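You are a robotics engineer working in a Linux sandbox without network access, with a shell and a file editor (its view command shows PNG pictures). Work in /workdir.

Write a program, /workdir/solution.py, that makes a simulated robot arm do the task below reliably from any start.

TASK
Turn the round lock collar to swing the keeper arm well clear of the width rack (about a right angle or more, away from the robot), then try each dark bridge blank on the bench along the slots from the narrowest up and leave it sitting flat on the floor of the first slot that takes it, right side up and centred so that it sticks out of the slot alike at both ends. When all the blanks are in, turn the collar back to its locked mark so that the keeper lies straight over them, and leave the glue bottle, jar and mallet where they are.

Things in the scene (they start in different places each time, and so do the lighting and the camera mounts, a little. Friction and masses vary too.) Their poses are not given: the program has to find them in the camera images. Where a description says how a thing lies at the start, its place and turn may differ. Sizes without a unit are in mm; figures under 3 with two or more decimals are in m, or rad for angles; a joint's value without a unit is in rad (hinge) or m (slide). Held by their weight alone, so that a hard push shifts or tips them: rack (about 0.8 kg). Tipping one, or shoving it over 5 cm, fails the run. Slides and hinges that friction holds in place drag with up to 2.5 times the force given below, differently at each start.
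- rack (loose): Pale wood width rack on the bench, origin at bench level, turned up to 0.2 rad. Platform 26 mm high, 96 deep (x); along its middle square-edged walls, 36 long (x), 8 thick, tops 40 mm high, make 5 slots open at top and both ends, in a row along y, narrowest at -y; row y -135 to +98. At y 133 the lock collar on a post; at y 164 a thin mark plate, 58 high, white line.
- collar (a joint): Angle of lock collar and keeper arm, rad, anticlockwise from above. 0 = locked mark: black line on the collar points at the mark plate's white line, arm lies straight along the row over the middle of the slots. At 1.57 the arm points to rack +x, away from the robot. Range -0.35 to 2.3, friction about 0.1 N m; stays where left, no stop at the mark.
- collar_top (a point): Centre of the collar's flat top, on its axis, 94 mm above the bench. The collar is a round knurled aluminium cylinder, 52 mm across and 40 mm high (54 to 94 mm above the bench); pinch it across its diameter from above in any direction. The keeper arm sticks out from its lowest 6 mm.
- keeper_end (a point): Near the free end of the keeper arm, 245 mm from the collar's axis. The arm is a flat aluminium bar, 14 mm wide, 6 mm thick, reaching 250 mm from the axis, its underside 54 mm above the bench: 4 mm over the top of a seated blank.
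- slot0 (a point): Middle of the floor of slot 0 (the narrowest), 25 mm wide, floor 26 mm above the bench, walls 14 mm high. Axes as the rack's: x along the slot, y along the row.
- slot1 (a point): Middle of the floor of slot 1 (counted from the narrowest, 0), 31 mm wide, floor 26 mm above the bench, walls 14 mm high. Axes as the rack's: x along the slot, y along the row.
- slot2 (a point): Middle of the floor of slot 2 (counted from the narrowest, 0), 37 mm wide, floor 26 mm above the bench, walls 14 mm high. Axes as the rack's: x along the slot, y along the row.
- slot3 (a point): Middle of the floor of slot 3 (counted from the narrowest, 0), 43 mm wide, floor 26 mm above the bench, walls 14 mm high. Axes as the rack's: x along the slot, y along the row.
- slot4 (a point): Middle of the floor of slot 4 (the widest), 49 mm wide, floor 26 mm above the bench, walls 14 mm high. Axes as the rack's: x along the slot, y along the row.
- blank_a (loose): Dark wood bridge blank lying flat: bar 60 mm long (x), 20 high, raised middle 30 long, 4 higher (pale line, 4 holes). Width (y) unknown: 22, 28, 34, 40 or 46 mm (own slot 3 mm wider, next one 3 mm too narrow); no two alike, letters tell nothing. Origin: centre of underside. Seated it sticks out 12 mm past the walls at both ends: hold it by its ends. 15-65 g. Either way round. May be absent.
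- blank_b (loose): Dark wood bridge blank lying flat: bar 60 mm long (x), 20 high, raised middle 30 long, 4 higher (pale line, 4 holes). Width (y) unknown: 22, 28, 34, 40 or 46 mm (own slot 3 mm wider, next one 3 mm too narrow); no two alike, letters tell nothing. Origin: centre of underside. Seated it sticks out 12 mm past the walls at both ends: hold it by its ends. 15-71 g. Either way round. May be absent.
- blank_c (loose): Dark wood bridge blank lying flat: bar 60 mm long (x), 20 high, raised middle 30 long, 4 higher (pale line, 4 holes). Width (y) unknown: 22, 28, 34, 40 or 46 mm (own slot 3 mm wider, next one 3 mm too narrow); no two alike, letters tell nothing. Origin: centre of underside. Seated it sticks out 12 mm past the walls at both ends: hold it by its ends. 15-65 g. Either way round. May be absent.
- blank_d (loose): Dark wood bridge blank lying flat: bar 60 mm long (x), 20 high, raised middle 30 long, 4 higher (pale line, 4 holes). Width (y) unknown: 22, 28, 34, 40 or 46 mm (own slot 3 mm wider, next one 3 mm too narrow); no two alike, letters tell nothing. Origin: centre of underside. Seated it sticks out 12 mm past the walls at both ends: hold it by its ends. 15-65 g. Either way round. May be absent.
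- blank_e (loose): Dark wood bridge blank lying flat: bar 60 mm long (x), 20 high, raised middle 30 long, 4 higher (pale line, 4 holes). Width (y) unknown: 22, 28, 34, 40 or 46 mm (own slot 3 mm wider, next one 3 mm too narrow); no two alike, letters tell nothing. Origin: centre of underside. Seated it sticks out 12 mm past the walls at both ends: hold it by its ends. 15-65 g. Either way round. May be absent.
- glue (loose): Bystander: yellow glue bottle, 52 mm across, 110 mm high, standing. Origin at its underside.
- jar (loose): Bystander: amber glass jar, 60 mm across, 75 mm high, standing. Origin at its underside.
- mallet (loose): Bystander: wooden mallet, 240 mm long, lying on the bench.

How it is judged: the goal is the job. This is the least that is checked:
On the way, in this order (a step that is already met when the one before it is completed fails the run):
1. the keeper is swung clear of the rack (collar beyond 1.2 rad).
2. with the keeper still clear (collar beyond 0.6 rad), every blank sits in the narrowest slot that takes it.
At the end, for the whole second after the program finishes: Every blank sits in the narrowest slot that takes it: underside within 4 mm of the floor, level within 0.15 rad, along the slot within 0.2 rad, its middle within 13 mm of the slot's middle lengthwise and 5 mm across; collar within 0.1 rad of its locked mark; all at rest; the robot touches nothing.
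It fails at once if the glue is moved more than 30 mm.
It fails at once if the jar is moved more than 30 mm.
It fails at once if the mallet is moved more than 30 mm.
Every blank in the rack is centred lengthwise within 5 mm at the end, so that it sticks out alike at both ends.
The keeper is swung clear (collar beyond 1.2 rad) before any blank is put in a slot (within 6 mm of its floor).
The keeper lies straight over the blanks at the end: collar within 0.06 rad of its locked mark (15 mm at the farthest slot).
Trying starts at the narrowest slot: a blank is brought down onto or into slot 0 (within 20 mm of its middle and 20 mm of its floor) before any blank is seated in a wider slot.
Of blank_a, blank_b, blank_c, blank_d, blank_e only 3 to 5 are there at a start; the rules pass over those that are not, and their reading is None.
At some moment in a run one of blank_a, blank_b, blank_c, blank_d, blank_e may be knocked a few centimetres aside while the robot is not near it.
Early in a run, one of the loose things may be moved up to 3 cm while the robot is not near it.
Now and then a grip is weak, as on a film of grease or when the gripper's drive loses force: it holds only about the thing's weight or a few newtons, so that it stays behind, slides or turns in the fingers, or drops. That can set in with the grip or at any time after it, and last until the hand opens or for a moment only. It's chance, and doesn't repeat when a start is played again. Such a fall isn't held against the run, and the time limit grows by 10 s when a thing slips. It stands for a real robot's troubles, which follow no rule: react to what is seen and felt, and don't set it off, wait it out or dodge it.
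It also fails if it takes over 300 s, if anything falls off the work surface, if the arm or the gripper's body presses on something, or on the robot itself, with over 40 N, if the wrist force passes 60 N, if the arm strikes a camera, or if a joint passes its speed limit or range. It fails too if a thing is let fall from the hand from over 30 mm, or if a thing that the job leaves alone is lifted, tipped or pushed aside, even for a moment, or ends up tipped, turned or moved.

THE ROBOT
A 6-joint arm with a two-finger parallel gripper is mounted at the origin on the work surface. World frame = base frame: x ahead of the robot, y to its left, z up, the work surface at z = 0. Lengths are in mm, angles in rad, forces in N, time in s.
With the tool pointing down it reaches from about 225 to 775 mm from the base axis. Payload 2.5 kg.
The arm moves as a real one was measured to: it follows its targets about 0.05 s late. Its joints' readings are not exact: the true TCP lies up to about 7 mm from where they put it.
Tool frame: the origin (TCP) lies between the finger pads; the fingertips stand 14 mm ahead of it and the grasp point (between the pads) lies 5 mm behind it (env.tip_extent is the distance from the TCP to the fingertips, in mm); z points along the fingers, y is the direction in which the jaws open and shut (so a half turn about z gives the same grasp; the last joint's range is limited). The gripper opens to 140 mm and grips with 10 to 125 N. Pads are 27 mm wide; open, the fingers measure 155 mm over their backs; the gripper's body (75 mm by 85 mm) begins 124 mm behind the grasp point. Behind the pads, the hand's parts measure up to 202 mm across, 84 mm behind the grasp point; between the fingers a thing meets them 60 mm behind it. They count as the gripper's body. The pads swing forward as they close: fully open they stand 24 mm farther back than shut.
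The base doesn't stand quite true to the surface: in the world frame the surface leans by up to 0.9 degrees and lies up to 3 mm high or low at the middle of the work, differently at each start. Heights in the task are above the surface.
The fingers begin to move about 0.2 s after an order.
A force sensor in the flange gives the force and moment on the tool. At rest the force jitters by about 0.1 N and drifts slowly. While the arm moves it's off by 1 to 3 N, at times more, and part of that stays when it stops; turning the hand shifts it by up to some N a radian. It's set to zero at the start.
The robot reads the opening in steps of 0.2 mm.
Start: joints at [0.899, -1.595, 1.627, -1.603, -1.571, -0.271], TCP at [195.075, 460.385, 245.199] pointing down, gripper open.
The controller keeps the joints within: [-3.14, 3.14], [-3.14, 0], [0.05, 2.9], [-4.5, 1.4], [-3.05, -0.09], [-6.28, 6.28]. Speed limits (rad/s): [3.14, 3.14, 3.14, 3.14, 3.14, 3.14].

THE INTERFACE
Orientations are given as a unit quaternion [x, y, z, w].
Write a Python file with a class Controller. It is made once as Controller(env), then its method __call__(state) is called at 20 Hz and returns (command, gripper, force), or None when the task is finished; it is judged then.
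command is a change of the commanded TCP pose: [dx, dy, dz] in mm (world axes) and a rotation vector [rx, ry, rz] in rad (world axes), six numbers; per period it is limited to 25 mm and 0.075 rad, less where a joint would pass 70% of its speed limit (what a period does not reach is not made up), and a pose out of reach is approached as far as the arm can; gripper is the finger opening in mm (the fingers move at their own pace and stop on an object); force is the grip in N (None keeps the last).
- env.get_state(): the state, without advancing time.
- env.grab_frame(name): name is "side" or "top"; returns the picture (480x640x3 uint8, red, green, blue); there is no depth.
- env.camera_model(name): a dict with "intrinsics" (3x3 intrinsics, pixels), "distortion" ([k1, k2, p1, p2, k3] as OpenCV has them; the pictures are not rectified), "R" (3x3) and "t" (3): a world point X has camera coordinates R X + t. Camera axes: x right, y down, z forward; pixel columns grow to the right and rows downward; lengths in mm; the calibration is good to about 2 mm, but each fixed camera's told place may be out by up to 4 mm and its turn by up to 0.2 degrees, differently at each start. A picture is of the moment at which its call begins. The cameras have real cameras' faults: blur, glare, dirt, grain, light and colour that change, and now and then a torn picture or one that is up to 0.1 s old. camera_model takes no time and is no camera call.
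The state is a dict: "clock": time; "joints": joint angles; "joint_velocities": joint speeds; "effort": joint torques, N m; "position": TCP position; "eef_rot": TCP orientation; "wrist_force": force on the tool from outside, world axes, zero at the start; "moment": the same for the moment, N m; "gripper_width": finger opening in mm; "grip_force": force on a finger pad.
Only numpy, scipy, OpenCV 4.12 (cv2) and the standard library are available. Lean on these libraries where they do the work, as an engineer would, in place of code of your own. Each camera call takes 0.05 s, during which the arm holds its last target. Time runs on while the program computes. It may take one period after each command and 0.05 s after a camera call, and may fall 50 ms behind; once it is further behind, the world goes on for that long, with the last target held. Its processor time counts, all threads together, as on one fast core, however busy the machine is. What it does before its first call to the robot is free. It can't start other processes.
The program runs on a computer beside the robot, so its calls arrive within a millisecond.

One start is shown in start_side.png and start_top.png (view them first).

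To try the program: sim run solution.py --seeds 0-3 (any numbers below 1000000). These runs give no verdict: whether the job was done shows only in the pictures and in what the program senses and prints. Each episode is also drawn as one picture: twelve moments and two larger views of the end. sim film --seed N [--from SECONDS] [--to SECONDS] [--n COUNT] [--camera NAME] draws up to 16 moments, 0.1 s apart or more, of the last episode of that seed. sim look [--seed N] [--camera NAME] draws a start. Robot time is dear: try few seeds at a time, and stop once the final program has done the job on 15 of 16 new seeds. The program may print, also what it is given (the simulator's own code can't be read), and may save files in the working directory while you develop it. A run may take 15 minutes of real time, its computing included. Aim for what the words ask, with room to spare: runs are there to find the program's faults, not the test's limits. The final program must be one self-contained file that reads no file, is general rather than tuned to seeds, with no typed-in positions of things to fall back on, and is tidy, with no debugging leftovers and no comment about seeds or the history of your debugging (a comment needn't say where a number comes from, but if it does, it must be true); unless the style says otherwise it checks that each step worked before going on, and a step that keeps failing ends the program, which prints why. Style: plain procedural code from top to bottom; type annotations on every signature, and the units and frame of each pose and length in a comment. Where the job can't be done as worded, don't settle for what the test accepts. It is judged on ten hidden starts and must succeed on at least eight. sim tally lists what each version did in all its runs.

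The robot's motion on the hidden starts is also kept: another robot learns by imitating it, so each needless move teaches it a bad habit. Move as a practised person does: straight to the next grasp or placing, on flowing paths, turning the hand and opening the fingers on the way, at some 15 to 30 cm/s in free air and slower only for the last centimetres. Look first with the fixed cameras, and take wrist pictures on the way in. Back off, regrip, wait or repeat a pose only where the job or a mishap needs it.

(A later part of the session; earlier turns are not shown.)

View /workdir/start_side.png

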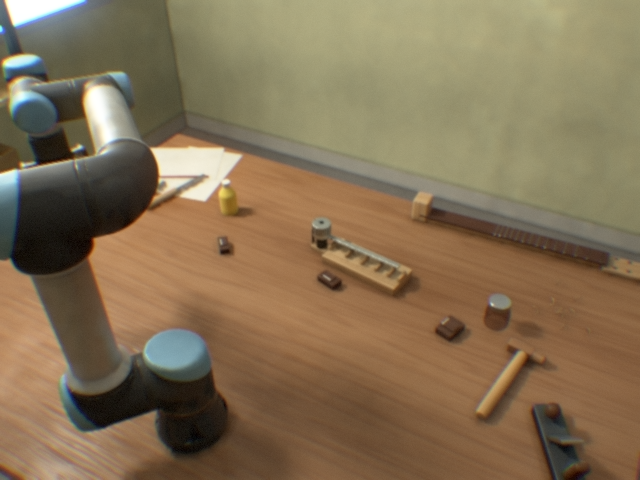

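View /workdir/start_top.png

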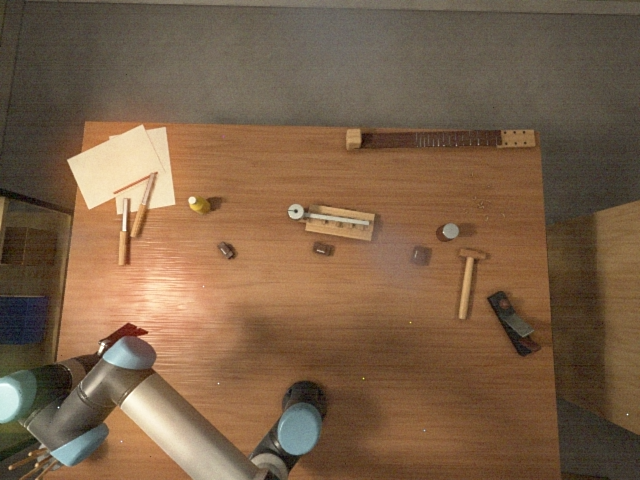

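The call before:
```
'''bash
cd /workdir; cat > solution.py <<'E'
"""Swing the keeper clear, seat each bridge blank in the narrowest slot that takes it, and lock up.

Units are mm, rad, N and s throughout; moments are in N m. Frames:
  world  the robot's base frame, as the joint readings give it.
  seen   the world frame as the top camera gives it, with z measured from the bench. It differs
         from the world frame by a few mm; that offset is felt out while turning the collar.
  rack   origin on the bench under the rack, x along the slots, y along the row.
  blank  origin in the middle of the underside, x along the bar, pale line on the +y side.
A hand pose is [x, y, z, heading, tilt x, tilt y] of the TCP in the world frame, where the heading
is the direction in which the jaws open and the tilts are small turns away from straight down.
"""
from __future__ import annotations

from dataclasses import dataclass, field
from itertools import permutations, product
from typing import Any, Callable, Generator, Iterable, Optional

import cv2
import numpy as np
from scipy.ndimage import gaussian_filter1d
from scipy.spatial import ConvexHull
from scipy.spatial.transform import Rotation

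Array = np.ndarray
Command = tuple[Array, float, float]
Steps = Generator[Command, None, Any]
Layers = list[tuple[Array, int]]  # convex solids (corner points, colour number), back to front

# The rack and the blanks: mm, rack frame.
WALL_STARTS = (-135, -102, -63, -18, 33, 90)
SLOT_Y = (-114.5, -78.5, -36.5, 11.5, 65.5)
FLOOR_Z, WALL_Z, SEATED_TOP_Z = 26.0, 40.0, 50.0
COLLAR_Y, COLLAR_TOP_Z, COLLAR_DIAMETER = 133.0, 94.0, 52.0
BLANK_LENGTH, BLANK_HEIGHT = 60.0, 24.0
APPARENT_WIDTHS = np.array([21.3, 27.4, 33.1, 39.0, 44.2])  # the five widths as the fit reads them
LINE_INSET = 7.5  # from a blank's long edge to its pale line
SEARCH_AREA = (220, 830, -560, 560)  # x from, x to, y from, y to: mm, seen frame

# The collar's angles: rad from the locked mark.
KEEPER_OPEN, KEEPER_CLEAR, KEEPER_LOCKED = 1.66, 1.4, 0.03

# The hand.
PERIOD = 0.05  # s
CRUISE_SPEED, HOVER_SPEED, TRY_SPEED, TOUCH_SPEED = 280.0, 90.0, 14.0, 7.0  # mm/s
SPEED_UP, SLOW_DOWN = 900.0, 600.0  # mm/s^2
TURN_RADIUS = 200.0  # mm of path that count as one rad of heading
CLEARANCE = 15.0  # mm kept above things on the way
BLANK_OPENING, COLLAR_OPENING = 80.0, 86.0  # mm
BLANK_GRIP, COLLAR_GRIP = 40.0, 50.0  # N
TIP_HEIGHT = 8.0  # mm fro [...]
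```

    keeper, contrast, axis = max(sightings, key=lambda sighting: sighting[1], default=(0, 0, None))
    if contrast < 0.08:
        raise StepFailed("the collar and its keeper are not to be seen")
    yaws = np.arange(-0.6, 0.6, 0.01)
    rim = [(sign * x, y, FLOOR_Z) for x in (42, 54) for sign in (-1, 1) for y in range(-260, -40, 8)]
    shade = np.log(sample(top, np.array([place(rim, *axis, 0, yaw) for yaw in yaws]))[0][..., 1] + 5)
    inside, outside = np.split(shade, 2, axis=1)
    yaw = yaws[np.clip(inside - outside, -0.2, 0.2).mean(1).argmax()]
    cell.rack[:SHAPE + 1] = (*place((0, -COLLAR_Y, 0), *axis, 0, yaw), yaw, keeper - yaw)
    refit_rack(cell, top)
    align_side_view(cell, side)


def refit_rack(cell: Cell, top: Picture) -> bool:
    """Refine the rack's pose and the collar's angle, if the top camera sees enough of them."""
    patch = rack_patch(top, cell.rack, 5, clutter(cell, top.camera))
    if patch.share < 0.6:
        return False
    cell.rack = fit([patch], rack_model(filled_slots(cell)), cell.rack, {X: 10, Y: 10, YAW: 0.1, SHAPE: 0.1}, 7)
    return True


def align_side_view(cell: Cell, side: Picture) -> None:
    """Note where the side camera sees the rack, so that it can tell when the rack moves."""
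    model = rack_model(filled_slots(cell))
    patch = rack_patch(side, cell.rack, 6, clutter(cell, side.camera))
    if patch.share > 0.5:
        cell.rack = fit([patch], model, cell.rack, {SIDE_X: 14, SIDE_Y: 14}, 7)
        cell.rack_side_misfit = misfit(rack_patch(side, cell.rack, 4, clutter(cell, side.camera)), model, cell.rack)


def follow_rack(cell: Cell) -> bool:
    """Glance at the rack with the side camera; if it has been moved, find it again and say so."""
    model, camera = rack_model(filled_slots(cell)), cell.cameras["side"]
    avoid = clutter(cell, camera) + [drum(*cell.state["position"][:2], 42, *(cell.state["position"][2] + (-22, 8)))]
    patch = rack_patch(take_picture(cell, "side", steady=False), cell.rack, 4, avoid)
    if patch.share < 0.3:
        return False
    drift = np.linalg.norm(fit([patch], model, cell.rack, {X: 14, Y: 14}, 1) - cell.rack)
    if drift < 2 and misfit(patch, model, cell.rack) < 1.3 * cell.rack_side_misfit + 0.03:
        return False
    side = take_picture(cell, "side")
    rack = best_of(rack_patch(side, cell.rack, 12, avoid), model, shifts(cell.rack, np.s_[X:Z], 32, 8))
    rack = fit([rack_patch(side, rack, 5, avoid)], model, rack, {X: 10, Y: 10, YAW: 0.1}, 8)
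    moved = np.linalg.norm(rack[:2] - cell.rack[:2]) > 5
    if moved:
        print("the rack has been moved")
        cell.rack = rack
    cell.rack_side_misfit = misfit(rack_patch(side, cell.rack, 4, avoid), model, cell.rack)
    return moved


def find_bystanders(cell: Cell, top: Picture) -> None:
    """Note the two tall things to fly over: the yellow bottle and the jar with its metal lid."""
    view, points = plan_view(top, 50, 4)
    red, green, blue = cv2.split(np.log(view + 5))
    yellow = cv2.GaussianBlur(2 * green - red - blue, (0, 0), 4)
    cell.bystanders = [np.array([*point[:2], 45, 110]) for point in points[peaks(yellow, 8, -np.inf, 1)]]
    lids = [lid for lid in spot_discs(top, 75, 30) if not over_rack(cell.rack, lid, 80)]
    cell.bystanders += [np.array([*lid, 45, 75]) for lid in lids[:2]]


# ---------------------------------------------------------------------------------- finding the blanks

def spot_lines(top: Picture, z: float) -> list[Array]:
    """Short pale lines on dark ground at height z, as x, y, angle (mm and rad, seen frame)."""
    view, points = plan_view(top, z, 2.5)
    red, _, blue = cv2.split(view)
    ground = cv2.medianBlur(np.clip(red, 1, 255).astype(np.uint8), 61).astype(np.float32)
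    dark = 1 - cv2.GaussianBlur(cv2.morphologyEx(red, cv2.MORPH_OPEN, np.ones((3, 3))), (0, 0), 2) / ground
    ridge = cv2.GaussianBlur(cv2.morphologyEx(blue, cv2.MORPH_TOPHAT, np.ones((5, 5))) / ground, (0, 0), 1.5)
    comb = [(along, across, 0) for across in (-5, 0, 5) for along in range(-10, 11, 4)]
    trials = np.array(list(product((-2, 0, 2), (-2, 0, 2), np.arange(36) * np.pi / 36)))
    combs = np.array([place(comb, dx, dy, 0, angle) for dx, dy, angle in trials])
    lines = []
    for spot in zip(*peaks(ridge * np.clip(dark, 0, 1), 8, 0.004, 24)):
        colours, shown = sample(top, combs + points[spot])
        left, middle, right = np.split(colours[..., 2], 3, axis=1)
        score = np.sort(middle - np.maximum(left, right), axis=1)[:, :4].mean(1) / ground[spot]
        if score.max() > 0.05 and dark[spot] > 0.07 and shown.all():
            lines.append(trials[score.argmax()] + (*points[spot][:2], 0))
    return lines


def looks_from_line(line: Array, z: float, widths: Iterable[float], shade: Array, flips: Iterable[int]) -> list[Array]:
    """The blanks, resting at height z (mm), that could carry this pale line."""
    yaws = [line[2] + flip * np.pi for flip in flips]
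    return [np.array([*place((0, LINE_INSET - width / 2, 0), *line[:2], z, yaw), yaw, width, *shade, 0, 0])
            for yaw, width in product(yaws, widths)]


def find_shade(top: Picture, lines: list[Array]) -> Array:
    """The run of the shadows per mm of height that suits the blanks best."""
    patches = [cut_patch(top, [drum(*line[:2], 50, 0, BLANK_HEIGHT)], 1) for line in lines]

    def cost(shade: Array) -> float:
        return sum(np.log(min(misfit(patch, BLANK_MODEL, look)
                              for look in looks_from_line(line, 0, (25, 38), shade, (0, 1))))
                   for line, patch in zip(lines, patches))

    return min((1.1 * direction(angle) for angle in np.arange(8) * np.pi / 4), key=cost)


def blank_patch(picture: Picture, look: Array, margin: int, avoid: Iterable[Array] = ()) -> Patch:
    corners = footprint(picture.camera, look)
    return cut_patch(picture, [corners, shadow(corners, look)], margin, avoid)


def rack_solids(camera: Camera, rack: Array) -> list[Array]:
    """The rack as solids (mm) for a patch to avoid."""
    return [place(solid, *pose_for(camera, rack))
            for solid in (box(-52, 52, -139, 102, 0, 28), drum(0, COLLAR_Y, 36, 0, COLLAR_TOP_Z))]


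def measure_blank(cell: Cell, top: Picture, side: Picture, line: Array) -> Optional[Blank]:
    """Fit a blank on the bench to both pictures, starting from its line; None if it is no blank."""
    shade = cell.rack[SHADE_X:SIDE_X]
    top_avoid, side_avoid = rack_solids(top.camera, cell.rack), rack_solids(side.camera, cell.rack)
    around = cut_patch(top, [drum(*line[:2], 50, 0, BLANK_HEIGHT)], 1, top_avoid)
    if around.share < 0.5:
        return None
    loose = {X: 5, Y: 5, YAW: 0.2, SHAPE: 8, SHADE_X: 0.4, SHADE_Y: 0.4}
    options = [fit([around], BLANK_MODEL, best_of(around, BLANK_MODEL, looks), loose, 3)
               for looks in (looks_from_line(line, 0, APPARENT_WIDTHS, shade, [flip]) for flip in (0, 1))]
    options.sort(key=lambda look: misfit(around, BLANK_MODEL, look))
    if misfit(around, BLANK_MODEL, options[0]) > 0.5:
        return None
    options[0][SIDE_X:] = cell.rack[SIDE_X:]
    wide = blank_patch(side, options[0], 6, side_avoid)
    patches = [around]
    if wide.share > 0.5:
        aligned = best_of(wide, BLANK_MODEL, shifts(options[0], np.s_[SIDE_X:], 8, 8))
        aligned = fit([wide], BLANK_MODEL, aligned, {SIDE_X: 10, SIDE_Y: 10}, 3)
        options = [changed(look, np.s_[SIDE_X:], aligned[SIDE_X:]) for look in options]
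        patches.append(blank_patch(side, aligned, 4, side_avoid))
    if misfit(around, BLANK_MODEL, options[1]) > 1.8 * misfit(around, BLANK_MODEL, options[0]):
        options.pop()
    options = [fit(patches, BLANK_MODEL, look, {**loose, SIDE_X: 8, SIDE_Y: 8}, 7) for look in options]
    look = min(options, key=lambda look: np.prod([misfit(patch, BLANK_MODEL, look) for patch in patches]))
    if not is_blank(blank_patch(top, look, 3, top_avoid), look):
        return None
    odds = np.exp(-0.5 * ((APPARENT_WIDTHS - look[SHAPE]) / 1.3) ** 2) + 1e-4
    return Blank(look, odds / odds.sum(), misfit(patches[-1], BLANK_MODEL, look))


def is_blank(patch: Patch, look: Array) -> bool:
    """Whether the top camera shows a dark bar with a pale line here."""
    _, _, _, top, line, ground = colours_of(patch, BLANK_MODEL, look)[:6]
    return (misfit(patch, BLANK_MODEL, look) < 0.38 and 15 < look[SHAPE] < 51
            and top[0] < 0.88 * ground[0] and line[2] - top[2] > 0.15 * ground[0])


def find_bench_blanks(cell: Cell, top: Picture, side: Picture, lines: list[Array]) -> list[Blank]:
    found: list[Blank] = []
    for line in lines:
        if all(np.linalg.norm(line[:2] - blank.look[:2]) > 35 for blank in found):
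            blank = measure_blank(cell, top, side, line)
            found += [blank] if blank else []
    return found


def bench_lines(cell: Cell, top: Picture) -> list[Array]:
    collar = on_rack(cell.rack, 0, COLLAR_Y)
    return [line for line in spot_lines(top, BLANK_HEIGHT)
            if not over_rack(cell.rack, line, 10) and np.linalg.norm(line[:2] - collar) > 45]


def share_out_slots(cell: Cell) -> None:
    """Sharpen the loose blanks' odds with the fact that no two blanks are alike."""
    blanks = loose_blanks(cell)
    free = [slot for slot in range(len(SLOT_Y)) if slot not in filled_slots(cell)]
    if len(blanks) > len(free):
        raise StepFailed("there seem to be more blanks than free slots")
    odds = np.zeros((len(blanks), len(SLOT_Y)))
    for slots in permutations(free, len(blanks)):
        odds[range(len(blanks)), slots] += np.prod([blank.odds[slot] for blank, slot in zip(blanks, slots)])
    for blank, row in zip(blanks, odds):
        blank.odds = row / row.sum() + 1e-4


def follow_blank(cell: Cell, blank: Blank) -> str:
    """Glance at a blank with the side camera: it is "there", has "moved" (to its new look) or is "lost"."""
    camera = cell.cameras["side"]
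    avoid = clutter(cell, camera, blank) + rack_solids(camera, cell.rack)
    limit = 1.5 * blank.side_misfit + 0.08
    patch = blank_patch(take_picture(cell, "side", steady=False), blank.look, 4, avoid)
    if patch.share < 0.4:
        return "there"
    look = fit([patch], BLANK_MODEL, blank.look, {X: 8, Y: 8, YAW: 0.3}, 2)
    if np.linalg.norm(look[:2] - blank.look[:2]) < 2.5 and misfit(patch, BLANK_MODEL, blank.look) < limit:
        return "there"
    side = take_picture(cell, "side")
    around = cut_patch(side, [drum(*pose_for(camera, blank.look)[:2], 110, 0, BLANK_HEIGHT)], 0, avoid)
    look = best_of(around, BLANK_MODEL, shifts(blank.look, np.s_[X:Z], 72, 12))
    around = cut_patch(side, [drum(*pose_for(camera, look)[:2], 50, 0, BLANK_HEIGHT)], 3, avoid)
    look = best_of(around, BLANK_MODEL, [fit([around], BLANK_MODEL, changed(look, YAW, yaw), {X: 14, Y: 14, YAW: 0.5}, 6)
                                         for yaw in look[YAW] + np.arange(8) * np.pi / 4])
    patch = blank_patch(side, look, 4, avoid)
    if patch.share < 0.6 or misfit(patch, BLANK_MODEL, look) > limit:
        return "lost"
    turned = abs(nearest_heading(look[YAW] - blank.look[YAW], 0)) > 0.12
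    if np.linalg.norm(look[:2] - blank.look[:2]) < 3 and not turned:
        return "there"
    print("the blank has been moved")
    blank.look = look
    return "moved"


def seating_error(cell: Cell, top: Picture, blank: Blank) -> Optional[float]:
    """How far (mm, rack x) a seated blank is off centre: inf if it is gone, None if it is hidden."""
    y, half = SLOT_Y[blank.slot], APPARENT_WIDTHS[blank.slot] / 2
    strip = place(box(-45, 45, y - half + 3, y + half - 3, 46, 46), *cell.rack[POSE])
    keeper = place(place(KEEPER * (1.7, 1.03, 1), 0, COLLAR_Y, 0, cell.rack[SHAPE]), *cell.rack[POSE])
    if cut_patch(top, [strip], 0).share < 0.95:
        return None
    patch = cut_patch(top, [strip], 0, [keeper])
    looks = [changed(blank.look, np.s_[X:Z], on_rack(cell.rack, x, y)) for x in np.arange(-12, 12.1, 0.75)]
    look = best_of(patch, BLANK_MODEL, looks)
    colours = colours_of(patch, BLANK_MODEL, look)
    return in_rack_frame(cell.rack, look)[0] if colours[3, 1] < 0.75 * colours[5, 1] else np.inf


def seating_holds(cell: Cell, top: Picture) -> bool:
    """Check the seated blanks that show; any that is gone or off centre counts as loose again."""
    good = True
    for blank in cell.blanks:
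        error = None if blank.slot is None else seating_error(cell, top, blank)
        if error is not None and abs(error) > 4:
            print(f"the blank in slot {blank.slot} is not where it should be")
            blank.slot, good = None, False
    return good


def find_on_rack(cell: Cell, top: Picture, blank: Blank) -> Optional[Array]:
    """The look of a blank that lies astray on the rack, if one does."""
    width = APPARENT_WIDTHS[blank.odds.argmax()]
    avoid = [place(SEATED[slot], *cell.rack[POSE]) for slot in filled_slots(cell)]
    found = []
    for line in spot_lines(top, WALL_Z + BLANK_HEIGHT - 7):
        patch = cut_patch(top, [drum(*line[:2], 42, 40, 60)], 0, avoid)
        if not over_rack(cell.rack, line, 40) or patch.share < 0.3:
            continue
        look = best_of(patch, BLANK_MODEL, looks_from_line(line, 33, [width], cell.rack[SHADE_X:SIDE_X], (0, 1)))
        look = fit([patch], BLANK_MODEL, look, {X: 5, Y: 5, YAW: 0.2}, 5)
        patch = blank_patch(top, look, 2, avoid)
        _, _, _, face, pale, ground = colours_of(patch, BLANK_MODEL, look)[:6]
        if patch.share > 0.55 and face[1] < 0.7 * ground[1] and pale[2] > 1.3 * face[2]:
            found.append((misfit(patch, BLANK_MODEL, look), look))
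    worst, look = min(found, key=lambda item: item[0], default=(1.0, None))
    return look if worst < 0.5 else None


# ---------------------------------------------------------------------------------- the bench's height

def plane_terms(point: Array) -> Array:
    return np.array([1.0, point[0], point[1]])


def add_height_clue(cell: Cell, terms: Array, value: float, spread: float) -> None:
    """Add the equation terms . bench = value +- spread (mm) and solve for the bench plane again."""
    cell.height_clues.append(np.append(terms, value) / spread)
    clues = np.array(cell.height_clues)
    cell.bench = np.linalg.lstsq(clues[:, :3], clues[:, 3], rcond=None)[0]


def guess_bench(cell: Cell) -> None:
    """A first plane: roughly level at z = 0, leaning as the blanks' parallax between the cameras says."""
    middle = np.mean([blank.look[:2] for blank in cell.blanks], axis=0)
    add_height_clue(cell, plane_terms(middle), 0, 5)
    add_height_clue(cell, np.array([0, 1, 0]), 0, 0.008)
    add_height_clue(cell, np.array([0, 0, 1]), 0, 0.008)
    mean_shift = np.mean([blank.look[SIDE_X:] for blank in cell.blanks], axis=0)
    for blank in cell.blanks:
        side, top = ((blank.look[:2] - cell.cameras[name].centre[:2]) / cell.cameras[name].centre[2]
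                     for name in ("side", "top"))
        rise = (blank.look[SIDE_X:] - mean_shift) @ (side - top) / np.sum((side - top) ** 2)
        add_height_clue(cell, plane_terms(blank.look) - plane_terms(middle), rise, 2)


def bench_z(cell: Cell, point: Array) -> float:
    """World z of the bench under a point (mm)."""
    return float(cell.bench @ plane_terms(point))


# ---------------------------------------------------------------------------------- moving

def orientation(pose: Array) -> Rotation:
    down = Rotation.from_matrix([[0, 1, 0], [1, 0, 0], [0, 0, -1]])
    return Rotation.from_rotvec((*pose[4:], 0)) * Rotation.from_rotvec((0, 0, pose[3])) * down


def order(cell: Cell, pose: Array) -> Command:
    """The command that takes the hand to this pose in one period."""
    turn = (orientation(pose) * orientation(cell.target).inv()).as_rotvec()
    cell.previous, cell.target = cell.target, np.array(pose, float)
    return np.append((cell.target - cell.previous)[:3], turn), cell.opening, cell.grip


def moved_by(cell: Cell, x: float, y: float, z: float) -> Array:
    """The ordered hand pose, shifted (mm, world frame)."""
    return cell.target + (x, y, z, 0, 0, 0)


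def hand_pose(point: Array, z: float, heading: float) -> Array:
    """The hand pointing straight down (mm and rad, world frame)."""
    return np.array([point[0], point[1], z, heading, 0, 0])


def tip_reach(cell: Cell, opening: float) -> float:
    """From the TCP down to the fingertips (mm); the pads swing back as they open."""
    return cell.env.tip_extent - 24 * (opening / 140) ** 2.45


def hang(cell: Cell) -> float:
    """From the TCP down to the lowest point of the hand and its load (mm)."""
    return tip_reach(cell, BLANK_LENGTH) + TIP_HEIGHT * cell.holding


def dropped(cell: Cell) -> bool:
    return cell.holding and cell.state["gripper_width"] < BLANK_LENGTH - 7


def follow(cell: Cell, corners: list[Array], end_speed: float = 0.0, rounding: float = 11.0) -> Steps:
    """Flow through hand poses, rounding the corners (mm); brakes early if the blank is dropped."""
    metric = np.array([1, 1, 1, TURN_RADIUS, TURN_RADIUS, TURN_RADIUS])
    corners = np.array([cell.target, *corners]) * metric
    marks = np.append(0, np.cumsum(np.linalg.norm(np.diff(corners, axis=0), axis=1) + 1e-6))
    count = max(int(marks[-1]), 20)
    path = np.column_stack([np.interp(np.linspace(0, marks[-1], count), marks, column) for column in corners.T])
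    mirrored = np.pad(path, ((count - 1, count - 1), (0, 0)), "reflect", reflect_type="odd")
    sigma = min(rounding * count / marks[-1], count / 5)
    path = gaussian_filter1d(mirrored, sigma, axis=0)[count - 1:2 * count - 1]
    lengths = np.linalg.norm(np.diff(path, axis=0), axis=1) + 1e-9
    bend = np.linalg.norm(np.diff(np.diff(path, axis=0) / lengths[:, None], axis=0), axis=1) / lengths[1:]
    start_speed = np.linalg.norm((cell.target - cell.previous) * metric) / PERIOD
    speed = np.array([start_speed, *np.minimum(np.sqrt(SPEED_UP / (bend + 1e-9)), CRUISE_SPEED), end_speed])
    for k in range(1, count):
        speed[k] = min(speed[k], np.sqrt(speed[k - 1] ** 2 + 2 * SPEED_UP * lengths[k - 1]))
    for k in reversed(range(count - 1)):
        speed[k] = min(speed[k], np.sqrt(speed[k + 1] ** 2 + 2 * SLOW_DOWN * lengths[k]))
    times = np.append(0, np.cumsum(2 * lengths / (speed[1:] + speed[:-1])))
    for moment in np.linspace(0, times[-1], int(times[-1] / PERIOD) + 2)[1:]:
        if dropped(cell):
            yield from brake(cell)
            return
        yield order(cell, np.array([np.interp(moment, times, column) for column in path.T]) / metric)


def brake(cell: Cell) -> Steps:
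    while np.linalg.norm((cell.target - cell.previous)[:3]) > 1.5:
        yield order(cell, cell.target + 0.55 * (cell.target - cell.previous))
    yield order(cell, cell.target)


def obstacles(cell: Cell) -> Array:
    """Everything to fly over, as upright cylinders: x, y (world frame), radius and height, in mm."""
    rack = cell.rack
    things = [(*on_rack(rack, 0, y), 45, SEATED_TOP_Z) for y in range(-110, 100, 30)]
    things += [(*on_rack(rack, 0, COLLAR_Y), 26, COLLAR_TOP_Z), (*on_rack(rack, 0, 164), 15, 58)]
    things += [(*on_rack(rack, *(r * direction(rack[SHAPE] - np.pi / 2) + (0, COLLAR_Y))), 12, 60)
               for r in range(40, 251, 30)]
    things += [(*blank.look[:2], 36, blank.look[Z] + BLANK_HEIGHT) for blank in loose_blanks(cell)]
    return np.array(things + cell.bystanders) + (*cell.offset, 0, 0)


def travel(cell: Cell, goal: Array, end_speed: float = 0.0) -> Steps:
    """Go to a hand pose along the line that a string would take, drawn taut over all in the way."""
    share = np.linspace(0, 1, 41)
    route = cell.target + share[:, None] * (goal - cell.target)
    things = obstacles(cell)
    apart = things[None, :, :2] - route[:, None, :2]
    jaws = direction(route[:, 3]).T[:, None]
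    along = np.abs((apart * jaws).sum(-1)) - max(cell.opening, BLANK_LENGTH) / 2 - 14
    across = np.abs(apart[..., 0] * jaws[..., 1] - apart[..., 1] * jaws[..., 0]) - (23 if cell.holding else 14)
    near = np.hypot(np.maximum(along, 0), np.maximum(across, 0)) < things[:, 2] + 8
    tops = np.maximum((near * things[:, 3]).max(1), BLANK_HEIGHT)
    needed = tops + [bench_z(cell, pose) for pose in route] + hang(cell) + CLEARANCE
    route[:, 2] = np.maximum(route[:, 2], needed)
    hull = ConvexHull(np.vstack([np.column_stack([share, route[:, 2]]), (0, -1e3), (1, -1e3)])).vertices
    yield from follow(cell, [*route[np.sort(hull[hull < len(route)])], goal], end_speed)


def wait_for_fingers(cell: Cell, done: Callable[[float], bool]) -> Steps:
    """Hold still until `done` accepts the opening (mm), for a second at most."""
    for _ in range(20):
        yield order(cell, cell.target)
        if done(cell.state["gripper_width"]):
            return


def let_go(cell: Cell, opening: float) -> Steps:
    cell.opening, cell.holding = opening, False
    yield from wait_for_fingers(cell, lambda width: width > opening - 12)


def wrench(cell: Cell) -> Array:
    return np.append(cell.state["wrist_force"], cell.state["moment"])


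def creep_down(cell: Cell, lowest: float, speed: float) -> Steps:
    """Sink until something bears the hand or the TCP is at `lowest` (mm, world z).

    Returns None, or the TCP's height at the contact and the wrench that the contact adds.
    """
    recent = [wrench(cell)]
    while cell.target[2] > lowest and not dropped(cell):
        yield order(cell, moved_by(cell, 0, 0, -speed * PERIOD))
        free = np.median(recent[-5:], axis=0)
        if (wrench(cell) - free)[2] > 2.5:
            height = cell.state["position"][2]
            yield order(cell, changed(cell.target, 2, height - 0.2))
            if (wrench(cell) - free)[2] > 4:
                return height, wrench(cell) - free
        recent.append(wrench(cell))
    return None


# ---------------------------------------------------------------------------------- the collar

def servo_load(cell: Cell) -> tuple[Array, Array]:
    """The wrench on the TCP (N, N m, world axes) and the arm's compliance there (m, rad per that).

    It is read from how far the joints give way, since turning the hand upsets the force sensor.
    """
    points, axes = arm_axes(cell.state["joints"])
    jacobian = np.vstack([np.cross(axes, (cell.state["position"] - points) / 1000).T, axes.T])
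    due = cell.previous + 0.1 * (cell.target - cell.previous)  # the arm runs most of a period late
    give = np.append((cell.state["position"] - due[:3]) / 1000,
                     (Rotation.from_quat(cell.state["eef_rot"]) * orientation(due).inv()).as_rotvec())
    torques = JOINT_STIFFNESS * np.linalg.solve(jacobian, give)
    torques[5] = 0
    return np.linalg.solve(jacobian.T, torques), jacobian / JOINT_STIFFNESS @ jacobian.T


def pinch_collar(cell: Cell) -> Steps:
    """Close until one pad touches, step the hand over to centre it, and grip. True if it holds."""
    jaw = direction(cell.target[3])
    cell.grip = COLLAR_GRIP
    recent = [cell.state["moment"]] * 2
    while cell.state["gripper_width"] > COLLAR_DIAMETER + 1:
        cell.opening = max(cell.opening - 2, COLLAR_DIAMETER - 12)
        yield order(cell, cell.target)
        recent.append(cell.state["moment"])
        push = np.cross(UP, recent[-1] - recent[-3])[:2] @ jaw * 1000 / WRIST_TO_TCP
        if abs(push) > 0.5 and len(recent) > 6:
            gap = np.sign(push) * max(cell.state["gripper_width"] - COLLAR_DIAMETER, 0) / 2
            for _ in range(2):
                yield order(cell, moved_by(cell, *(jaw * gap / 2), 0))
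            break
        if len(recent) > 40:
            break
    cell.opening = COLLAR_DIAMETER - 12
    yield from wait_for_fingers(cell, lambda _: cell.state["grip_force"] > 0.6 * COLLAR_GRIP)
    return abs(cell.state["gripper_width"] - COLLAR_DIAMETER) < 5


def twist_collar(cell: Cell, angle: float) -> Steps:
    """Turn the gripped collar, bearing down on it and yielding in every other direction.

    Returns the TCP's x, y and heading (mm and rad, world frame) along the turn, cut short if the
    fingers slide down the collar or the keeper meets something.
    """
    start, twist = cell.target.copy(), cell.state["moment"][2]
    lever = np.append(-0.03 * direction(cell.rack[YAW] + np.pi / 2), 0)  # m, toward the platform
    wanted = np.append(COLLAR_PRESS * UP, np.cross(lever, COLLAR_PRESS * UP))
    share = np.linspace(0, 1, int((0.5 + abs(angle) / 1.1) / PERIOD))
    headings = start[3] + angle * np.concatenate([[0] * 3, share ** 2 * (3 - 2 * share), [1] * 2])
    track = []
    for heading in headings:
        load, compliance = servo_load(cell)
        give = 0.45 * compliance @ (load - wanted)
        tilt = np.clip(give[3:5] + 0.0015 * (load - wanted)[3:5], -0.003, 0.003)
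        pose = cell.target + (*np.clip(1000 * give[:3], -1, 1), 0, *tilt)
        pose[3], pose[4:] = heading, np.clip(pose[4:], -0.04, 0.04)
        if pose[2] < start[2] - 4 or abs(cell.state["moment"][2] - twist) > 0.8:
            break
        track.append((*cell.state["position"][:2], cell.previous[3]))
        yield order(cell, pose)
    return np.array(track)


def axis_of_turn(track: Array) -> Array:
    """World x, y (mm) of the collar's axis, which lies midway between the pads all along the track."""
    jaws = direction(track[:, 2]).T
    return np.linalg.lstsq(jaws, (jaws * track[:, :2]).sum(1), rcond=None)[0]


def turn_collar(cell: Cell, goal: float) -> Steps:
    """Take hold of the collar, turn it to `goal` (rad from the mark) and let go."""
    cell.opening = COLLAR_OPENING
    heading = nearest_heading(cell.rack[YAW] + cell.rack[SHAPE], cell.target[3])

    def grasp(rise: float) -> Array:
        axis = on_rack(cell.rack, 0, COLLAR_Y) + cell.offset
        return hand_pose(axis, bench_z(cell, axis) + COLLAR_TIP_Z + tip_reach(cell, COLLAR_DIAMETER) + rise, heading)

    if np.linalg.norm((grasp(0) - cell.target)[:3]) < 12:
        heading = cell.target[3]
    else:
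        yield from travel(cell, grasp(34), HOVER_SPEED)
        if follow_rack(cell):
            yield from travel(cell, grasp(34), HOVER_SPEED)
    yield from follow(cell, [grasp(0)])
    if (yield from pinch_collar(cell)):
        track = yield from twist_collar(cell, goal - cell.rack[SHAPE])
        turned = cell.target[3] - heading
        cell.rack[SHAPE] += turned
        if turned > 0.9:
            cell.offset = axis_of_turn(track[3:]) - on_rack(cell.rack, 0, COLLAR_Y)
    yield from let_go(cell, BLANK_OPENING)


def open_keeper(cell: Cell) -> Steps:
    """Swing the keeper clear, going by the side camera for whether it has followed the hand."""
    for _ in range(ATTEMPTS):
        yield from turn_collar(cell, KEEPER_OPEN)
        side = take_picture(cell, "side", steady=False)
        angle, contrast = spot_keeper(side, on_rack(cell.rack, 0, COLLAR_Y) + cell.rack[SIDE_X:])
        if contrast > 0.08 and angle - cell.rack[YAW] < KEEPER_CLEAR:
            cell.rack[SHAPE] = angle - cell.rack[YAW]
        if cell.rack[SHAPE] > KEEPER_CLEAR:
            return
        print("the keeper has not swung clear")
    raise StepFailed("the collar will not turn open")


def read_keeper(cell: Cell, top: Picture) -> None:
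    """Update the collar's angle and the rack's pose from the top camera, as far as it sees them."""
    angle, contrast = spot_keeper(top, on_rack(cell.rack, 0, COLLAR_Y))
    if contrast > 0.12:
        cell.rack[SHAPE] = angle - cell.rack[YAW]
    refit_rack(cell, top)


def close_keeper(cell: Cell) -> Steps:
    """Turn the collar to its mark and draw back to check it. Returns the last top picture."""
    for _ in range(ATTEMPTS):
        yield from turn_collar(cell, 0.0)
        if abs(cell.rack[SHAPE]) > 0.2:  # the turn was cut short
            side = take_picture(cell, "side")
            angle, contrast = spot_keeper(side, on_rack(cell.rack, 0, COLLAR_Y) + cell.rack[SIDE_X:])
            if contrast > 0.08:
                cell.rack[SHAPE] = angle - cell.rack[YAW]
            continue
        yield from travel(cell, hand_pose(cell.target[:2] + (-150, 70), 160, cell.target[3]))
        top = take_picture(cell, "top")
        read_keeper(cell, top)
        if abs(cell.rack[SHAPE]) < KEEPER_LOCKED:
            return top
        print(f"the collar is {cell.rack[SHAPE]:.3f} rad off its mark")
    raise StepFailed("the collar will not come to its locked mark")


# ---------------------------------------------------------------------------------- the blanks

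def first_survey(cell: Cell) -> None:
    """Find everything while the arm is still out of the cameras' way."""
    top, side = take_picture(cell, "top"), take_picture(cell, "side")
    find_rack(cell, top, side)
    lines = bench_lines(cell, top)
    cell.rack[SHADE_X:SIDE_X] = find_shade(top, lines[:3])
    refit_rack(cell, top)
    align_side_view(cell, side)
    cell.blanks = find_bench_blanks(cell, top, side, lines)
    if not cell.blanks:
        raise StepFailed("no blank is to be seen on the bench")
    share_out_slots(cell)
    find_bystanders(cell, top)
    guess_bench(cell)
    print(f"{len(cell.blanks)} blanks on the bench")


def survey_again(cell: Cell) -> Steps:
    """After a mishap, draw the arm out of the way and find the rack and the loose blanks anew."""
    cell.opening, cell.holding = BLANK_OPENING, False
    yield from travel(cell, hand_pose(cell.home, cell.home[2], cell.target[3]))
    for _ in range(ATTEMPTS):
        top, side = take_picture(cell, "top"), take_picture(cell, "side")
        find_rack(cell, top, side)
        seating_holds(cell, top)
        found = find_bench_blanks(cell, top, side, bench_lines(cell, top))
        astray = sorted(loose_blanks(cell), key=lambda blank: min(
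            (np.linalg.norm(blank.look[:2] - other.look[:2]) for other in found), default=0))[len(found):]
        looks = [find_on_rack(cell, top, blank) for blank in astray[:1]]
        if all(look is not None for look in looks):
            for blank, look in zip(astray, looks):
                blank.look = look
            cell.blanks = [blank for blank in cell.blanks if blank.slot is not None] + found + astray
            share_out_slots(cell)
            return
    raise StepFailed("a blank is not to be found lying right side up")


def resting_height(cell: Cell, blank: Blank) -> float:
    """Height (mm above the bench) of the lowest surface that a blank may be lying on."""
    return FLOOR_Z if over_rack(cell.rack, blank.look, 0) else 0.0


def pick_up(cell: Cell, blank: Blank) -> Steps:
    """Take a blank by its ends. True if it is in the hand."""
    cell.opening, cell.grip = BLANK_OPENING, BLANK_GRIP
    astray = blank.look[Z] > 0

    def grasp(rise: float) -> Array:
        point = blank.look[:2] + cell.offset
        z = bench_z(cell, point) + resting_height(cell, blank) + TIP_HEIGHT + tip_reach(cell, BLANK_LENGTH)
        middle = nearest_heading(cell.rack[YAW], cell.target[3])
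        return hand_pose(point, z + rise, nearest_heading(blank.look[YAW], (cell.target[3] + middle) / 2))

    for _ in range(ATTEMPTS):
        yield from travel(cell, grasp(34), HOVER_SPEED)
        news = "there" if astray else follow_blank(cell, blank)
        if news == "there":
            break
        yield from brake(cell)
        if news == "lost":
            return False
    if astray:
        contact = yield from creep_down(cell, grasp(0)[2], TOUCH_SPEED)
        if contact:
            yield from follow(cell, [changed(cell.target, 2, contact[0] + 5)])
    elif cell.bench_touched:
        yield from follow(cell, [grasp(0)])
    else:
        yield from follow(cell, [grasp(-2)], TOUCH_SPEED)
        contact = yield from creep_down(cell, grasp(-24)[2], TOUCH_SPEED)
        if not contact:
            raise StepFailed("the fingertips do not find the bench")
        add_height_clue(cell, plane_terms(cell.target), contact[0] - tip_reach(cell, BLANK_OPENING), 0.7)
        cell.bench_touched = True
        yield from follow(cell, [grasp(0)])
    cell.opening = BLANK_LENGTH - 16
    yield order(cell, cell.target)
    top = take_picture(cell, "top")
    read_keeper(cell, top)
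    yield from wait_for_fingers(cell, lambda width: cell.state["grip_force"] > 0.6 * BLANK_GRIP or width < 50)
    cell.holding = abs(cell.state["gripper_width"] - BLANK_LENGTH) < 5
    if not (cell.holding and seating_holds(cell, top) and cell.rack[SHAPE] > KEEPER_CLEAR):
        yield from let_go(cell, BLANK_OPENING)
    return cell.holding


def contact_side(cell: Cell, load: Array) -> float:
    """Where a contact under the held blank lies along the row (mm from the TCP, rack y)."""
    fx, fy, fz, mx, my, mz = load * (1, 1, 1, 1000, 1000, 1000)
    lever = WRIST_TO_TCP + hang(cell)
    rows = np.array([[0, fz, mx - lever * fy], [-fz, 0, my + lever * fx], [fy, -fx, mz]]) / [[80], [80], [10]]
    point = np.linalg.lstsq(rows[:, :2], rows[:, 2], rcond=None)[0]
    return float(point @ direction(cell.rack[YAW] + np.pi / 2))


def try_slot(cell: Cell, blank: Blank, slot: int, picked: Array) -> Steps:
    """Bring the held blank down on a slot, edging away from a wall that it catches on.

    `picked` is the hand pose at which it was taken. Returns "seated", "too narrow" or "slipped".
    """
    heading = nearest_heading(cell.rack[YAW], cell.target[3])
    grasp_z = picked[2] - resting_height(cell, blank)

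    def pose(aside: float, z: float) -> Array:
        """The blank `aside` from the slot's middle along the row, its underside z above the bench (mm)."""
        point = on_rack(cell.rack, 0, SLOT_Y[slot] + aside) + cell.offset
        return hand_pose(point, grasp_z + bench_z(cell, point) - bench_z(cell, picked) + z,
                         nearest_heading(cell.rack[YAW], heading))

    if not over_rack(cell.rack, cell.target, 0) or blank.look[Z] > 0:
        yield from travel(cell, pose(0, WALL_Z + 22), HOVER_SPEED)
        if not dropped(cell) and follow_rack(cell):
            yield from travel(cell, pose(0, WALL_Z + 22), HOVER_SPEED)
        yield from follow(cell, [pose(0, WALL_Z + 5)], TRY_SPEED)
    else:
        yield from travel(cell, pose(0, WALL_Z + 3), TRY_SPEED)

    middles = np.arange(-12, 12.01, 0.2)  # where the slot's middle may be for this grasp, mm
    belief = np.exp(-0.5 * (middles / 2.5) ** 2) + 0.02
    fits = blank.odds[:slot + 1].sum() / blank.odds.sum()
    belief, too_wide, aside = belief * fits / belief.sum(), 1 - fits + 1e-3, 0.0
    while True:
        contact = yield from creep_down(cell, pose(aside, FLOOR_Z - 6)[2], TRY_SPEED)
        if not contact:
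            return "slipped"
        height, load = contact
        level = height - pose(aside, 0)[2]
        surface = FLOOR_Z if level < (FLOOR_Z + WALL_Z) / 2 else WALL_Z
        if abs(level - surface) < 5 and blank.look[Z] == 0:
            add_height_clue(cell, plane_terms(cell.target) - plane_terms(picked), height - grasp_z - surface, 1.5)
        if surface == FLOOR_Z:
            return "seated"
        vote = 0.42 * np.tanh(contact_side(cell, load) / 6)
        belief *= np.where(np.abs(middles - aside) < 1.1, 0.03, 0.5 - vote * np.sign(middles - aside))
        too_wide *= 0.6
        if belief.sum() < 0.03 * too_wide or too_wide < 1e-5:
            return "too narrow"
        aside = middles[np.convolve(belief, np.ones(11), "same").argmax()]
        yield from follow(cell, [changed(cell.target, 2, height + 2), changed(pose(aside, 0), 2, height + 2),
                                 changed(pose(aside, 0), 2, height + 1)], TRY_SPEED, rounding=0.5)


def put_back(cell: Cell, picked: Array) -> Steps:
    """Set the held blank down where it was taken (hand pose `picked`)."""
    yield from travel(cell, changed(picked, 2, picked[2] + 8), TRY_SPEED)
    yield from creep_down(cell, picked[2] - 3, TRY_SPEED)
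    yield from let_go(cell, BLANK_OPENING)


def seat_blank(cell: Cell, blank: Blank) -> Steps:
    """Pick a blank and try it in the free slots from the narrowest up. True if one took it."""
    if not (yield from pick_up(cell, blank)):
        print("the blank was not picked up")
        return False
    picked = cell.target.copy()
    for slot in range(len(SLOT_Y)):
        if slot in filled_slots(cell):
            continue
        if blank.odds[slot:].sum() < 0.01:  # it is too narrow to belong here, so it sits askew in the hand
            break
        outcome = yield from try_slot(cell, blank, slot, picked)
        print(f"slot {slot}: {outcome}")
        if outcome == "too narrow":
            continue
        yield from let_go(cell, BLANK_OPENING)
        if outcome == "seated":
            blank.slot = slot
            blank.look[POSE] = (*on_rack(cell.rack, 0, SLOT_Y[slot]), FLOOR_Z, blank.look[YAW] + cell.target[3] - picked[3])
            blank.look[YAW] = nearest_heading(cell.rack[YAW], blank.look[YAW])
        return outcome == "seated"
    yield from put_back(cell, picked)
    return False


def seat_all_blanks(cell: Cell) -> Steps:
    """Seat the blanks, the narrow ones first, since that takes the fewest tries."""
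    failures = 0
    while loose_blanks(cell):
        if cell.rack[SHAPE] < KEEPER_CLEAR:
            yield from open_keeper(cell)
        blank = min(loose_blanks(cell), key=lambda blank: (blank.look[Z] == 0, blank.odds.argmax()))
        if blank.look[Z] == 0:
            follow_blank(cell, blank)
        if (yield from seat_blank(cell, blank)):
            failures = 0
            continue
        failures += 1
        if failures == ATTEMPTS:
            raise StepFailed("a blank could not be seated")
        yield from survey_again(cell)


# ---------------------------------------------------------------------------------- the job

def do_job(cell: Cell) -> Steps:
    cell.cameras = {name: make_camera(name, cell.env.camera_model(name)) for name in ("top", "side")}
    jaw = Rotation.from_quat(cell.state["eef_rot"]).apply((0, 1, 0))
    cell.home = np.array(cell.state["position"])
    cell.target = cell.previous = hand_pose(cell.home, cell.home[2], np.arctan2(jaw[1], jaw[0]))
    first_survey(cell)
    for _ in range(ATTEMPTS):
        yield from seat_all_blanks(cell)
        top = yield from close_keeper(cell)
        if seating_holds(cell, top):
            print(f"done: slots {sorted(filled_slots(cell))} filled, collar at {cell.rack[SHAPE]:.3f} rad")
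            return
        yield from open_keeper(cell)
        yield from survey_again(cell)
    raise StepFailed("the blanks do not stay seated")


class Controller:
    """Runs the job one period at a time."""

    def __init__(self, env: Any) -> None:
        cv2.setNumThreads(1)
        self.cell = Cell(env)
        self.steps = do_job(self.cell)

    def __call__(self, state: dict[str, Any]) -> Optional[Command]:
        self.cell.state = state
        try:
            return next(self.steps, None)
        except StepFailed as failure:
            print(f"stopped: {failure}")
            return None
E
cat > off.py <<'E'
# offline test of the first survey on saved frames
import sys,pickle,time,glob,numpy as np
import solution as S
from multiprocessing import Pool
np.set_printoptions(precision=1,suppress=True,linewidth=200)
class Env:
    tip_extent=14
    def __init__(s,d): s.d=d;s.n={'top':0,'side':0}
    def grab_frame(s,c): s.n[c]+=1;return s.d[c][(s.n[c]-1)%len(s.d[c])]
def mk(f):
    d=pickle.load(open(f,'rb'));c=S.Cell(Env(d));c.state=d['st']
    c.cameras={n:S.make_camera(n,d[n+'_m']) for n in('top','side')};return c
def job(f):
    c=mk(f);rec=[];ob=S.is_blank
    def ib(p,l):
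        r=ob(p,l);_,_,_,t,li,g=S.colours_of(p,S.BLANK_MODEL,l)[:6]
        rec.append((r,S.misfit(p,S.BLANK_MODEL,l),t[0]/g[0],(li[2]-t[2])/g[0],l[4]));return r
    S.is_blank=ib;S.print=lambda *a:None
    t=time.process_time()
    try:S.first_survey(c)
    except S.StepFailed as e: return f,str(e),rec
    finally:S.is_blank=ob
    return f,'%.1fs rack %s %.3f %.3f side %s %.2f | w %s p %.2f sm %.2f | lean %s by %s'%(time.process_time()-t,c.rack[:2],c.rack[3],c.rack[4],c.rack[7:],c.rack_side_misfit,np.sort([b.look[4] for b in c.blanks]),min(b.odds.max() for b in c.blanks),max(b.side_misfit for b in c.blanks),c.bench[1:]*1000,np.array(c.bystanders)[:2,:2].astype(int).ravel()),rec
if __name__=='__main__':
    R=Pool(4).map(job,sorted(glob.glob(sys.argv[1])))
    for f,s,rec in R: print(f[5:-4],s)
    A=np.array([r for _,_,rec in R for r in rec]);np.set_printoptions(precision=2)
    print('accepted worst',np.sort(A[A[:,0]==1,1])[-5:],np.sort(A[A[:,0]==1,2])[-5:],np.sort(A[A[:,0]==1,3])[:5]);print(A[A[:,0]==0])
E
export OMP_NUM_THREADS=1 OPENBLAS_NUM_THREADS=1; python3 off.py 'data/s*.pkl'
```

```text
multiprocessing.pool.RemoteTraceback: 
"""
Traceback (most recent call last):
  File "/workdir/off.py", line 20, in job
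    try:S.first_survey(c)
        ~~~~~~~~~~~~~~^^^
  File "/workdir/solution.py", line 1050, in first_survey
    find_rack(cell, top, side)
    ~~~~~~~~~^^^^^^^^^^^^^^^^^
  File "/workdir/solution.py", line 501, in find_rack
    refit_rack(cell, top)
    ~~~~~~~~~~^^^^^^^^^^^
  File "/workdir/solution.py", line 510, in refit_rack
    cell.rack = fit([patch], rack_model(filled_slots(cell)), cell.rack, {X: 10, Y: 10, YAW: 0.1, SHAPE: 0.1}, 7)
                             ~~~~~~~~~~^^^^^^^^^^^^^^^^^^^^
  File "/workdir/solution.py", line 320, in rack_model
    fixed += [(SEATED[k], 11)] * (k in filled) + WALLS[k]
               ~~~~~~^^^
IndexError: list index out of range
"""

The above exception was the direct cause of the following exception:

Traceback (most recent call last):
  File "/workdir/off.py", line 25, in <module>
    R=Pool(4).map(job,sorted(glob.glob(sys.argv[1])))
IndexError: list index out of range
```

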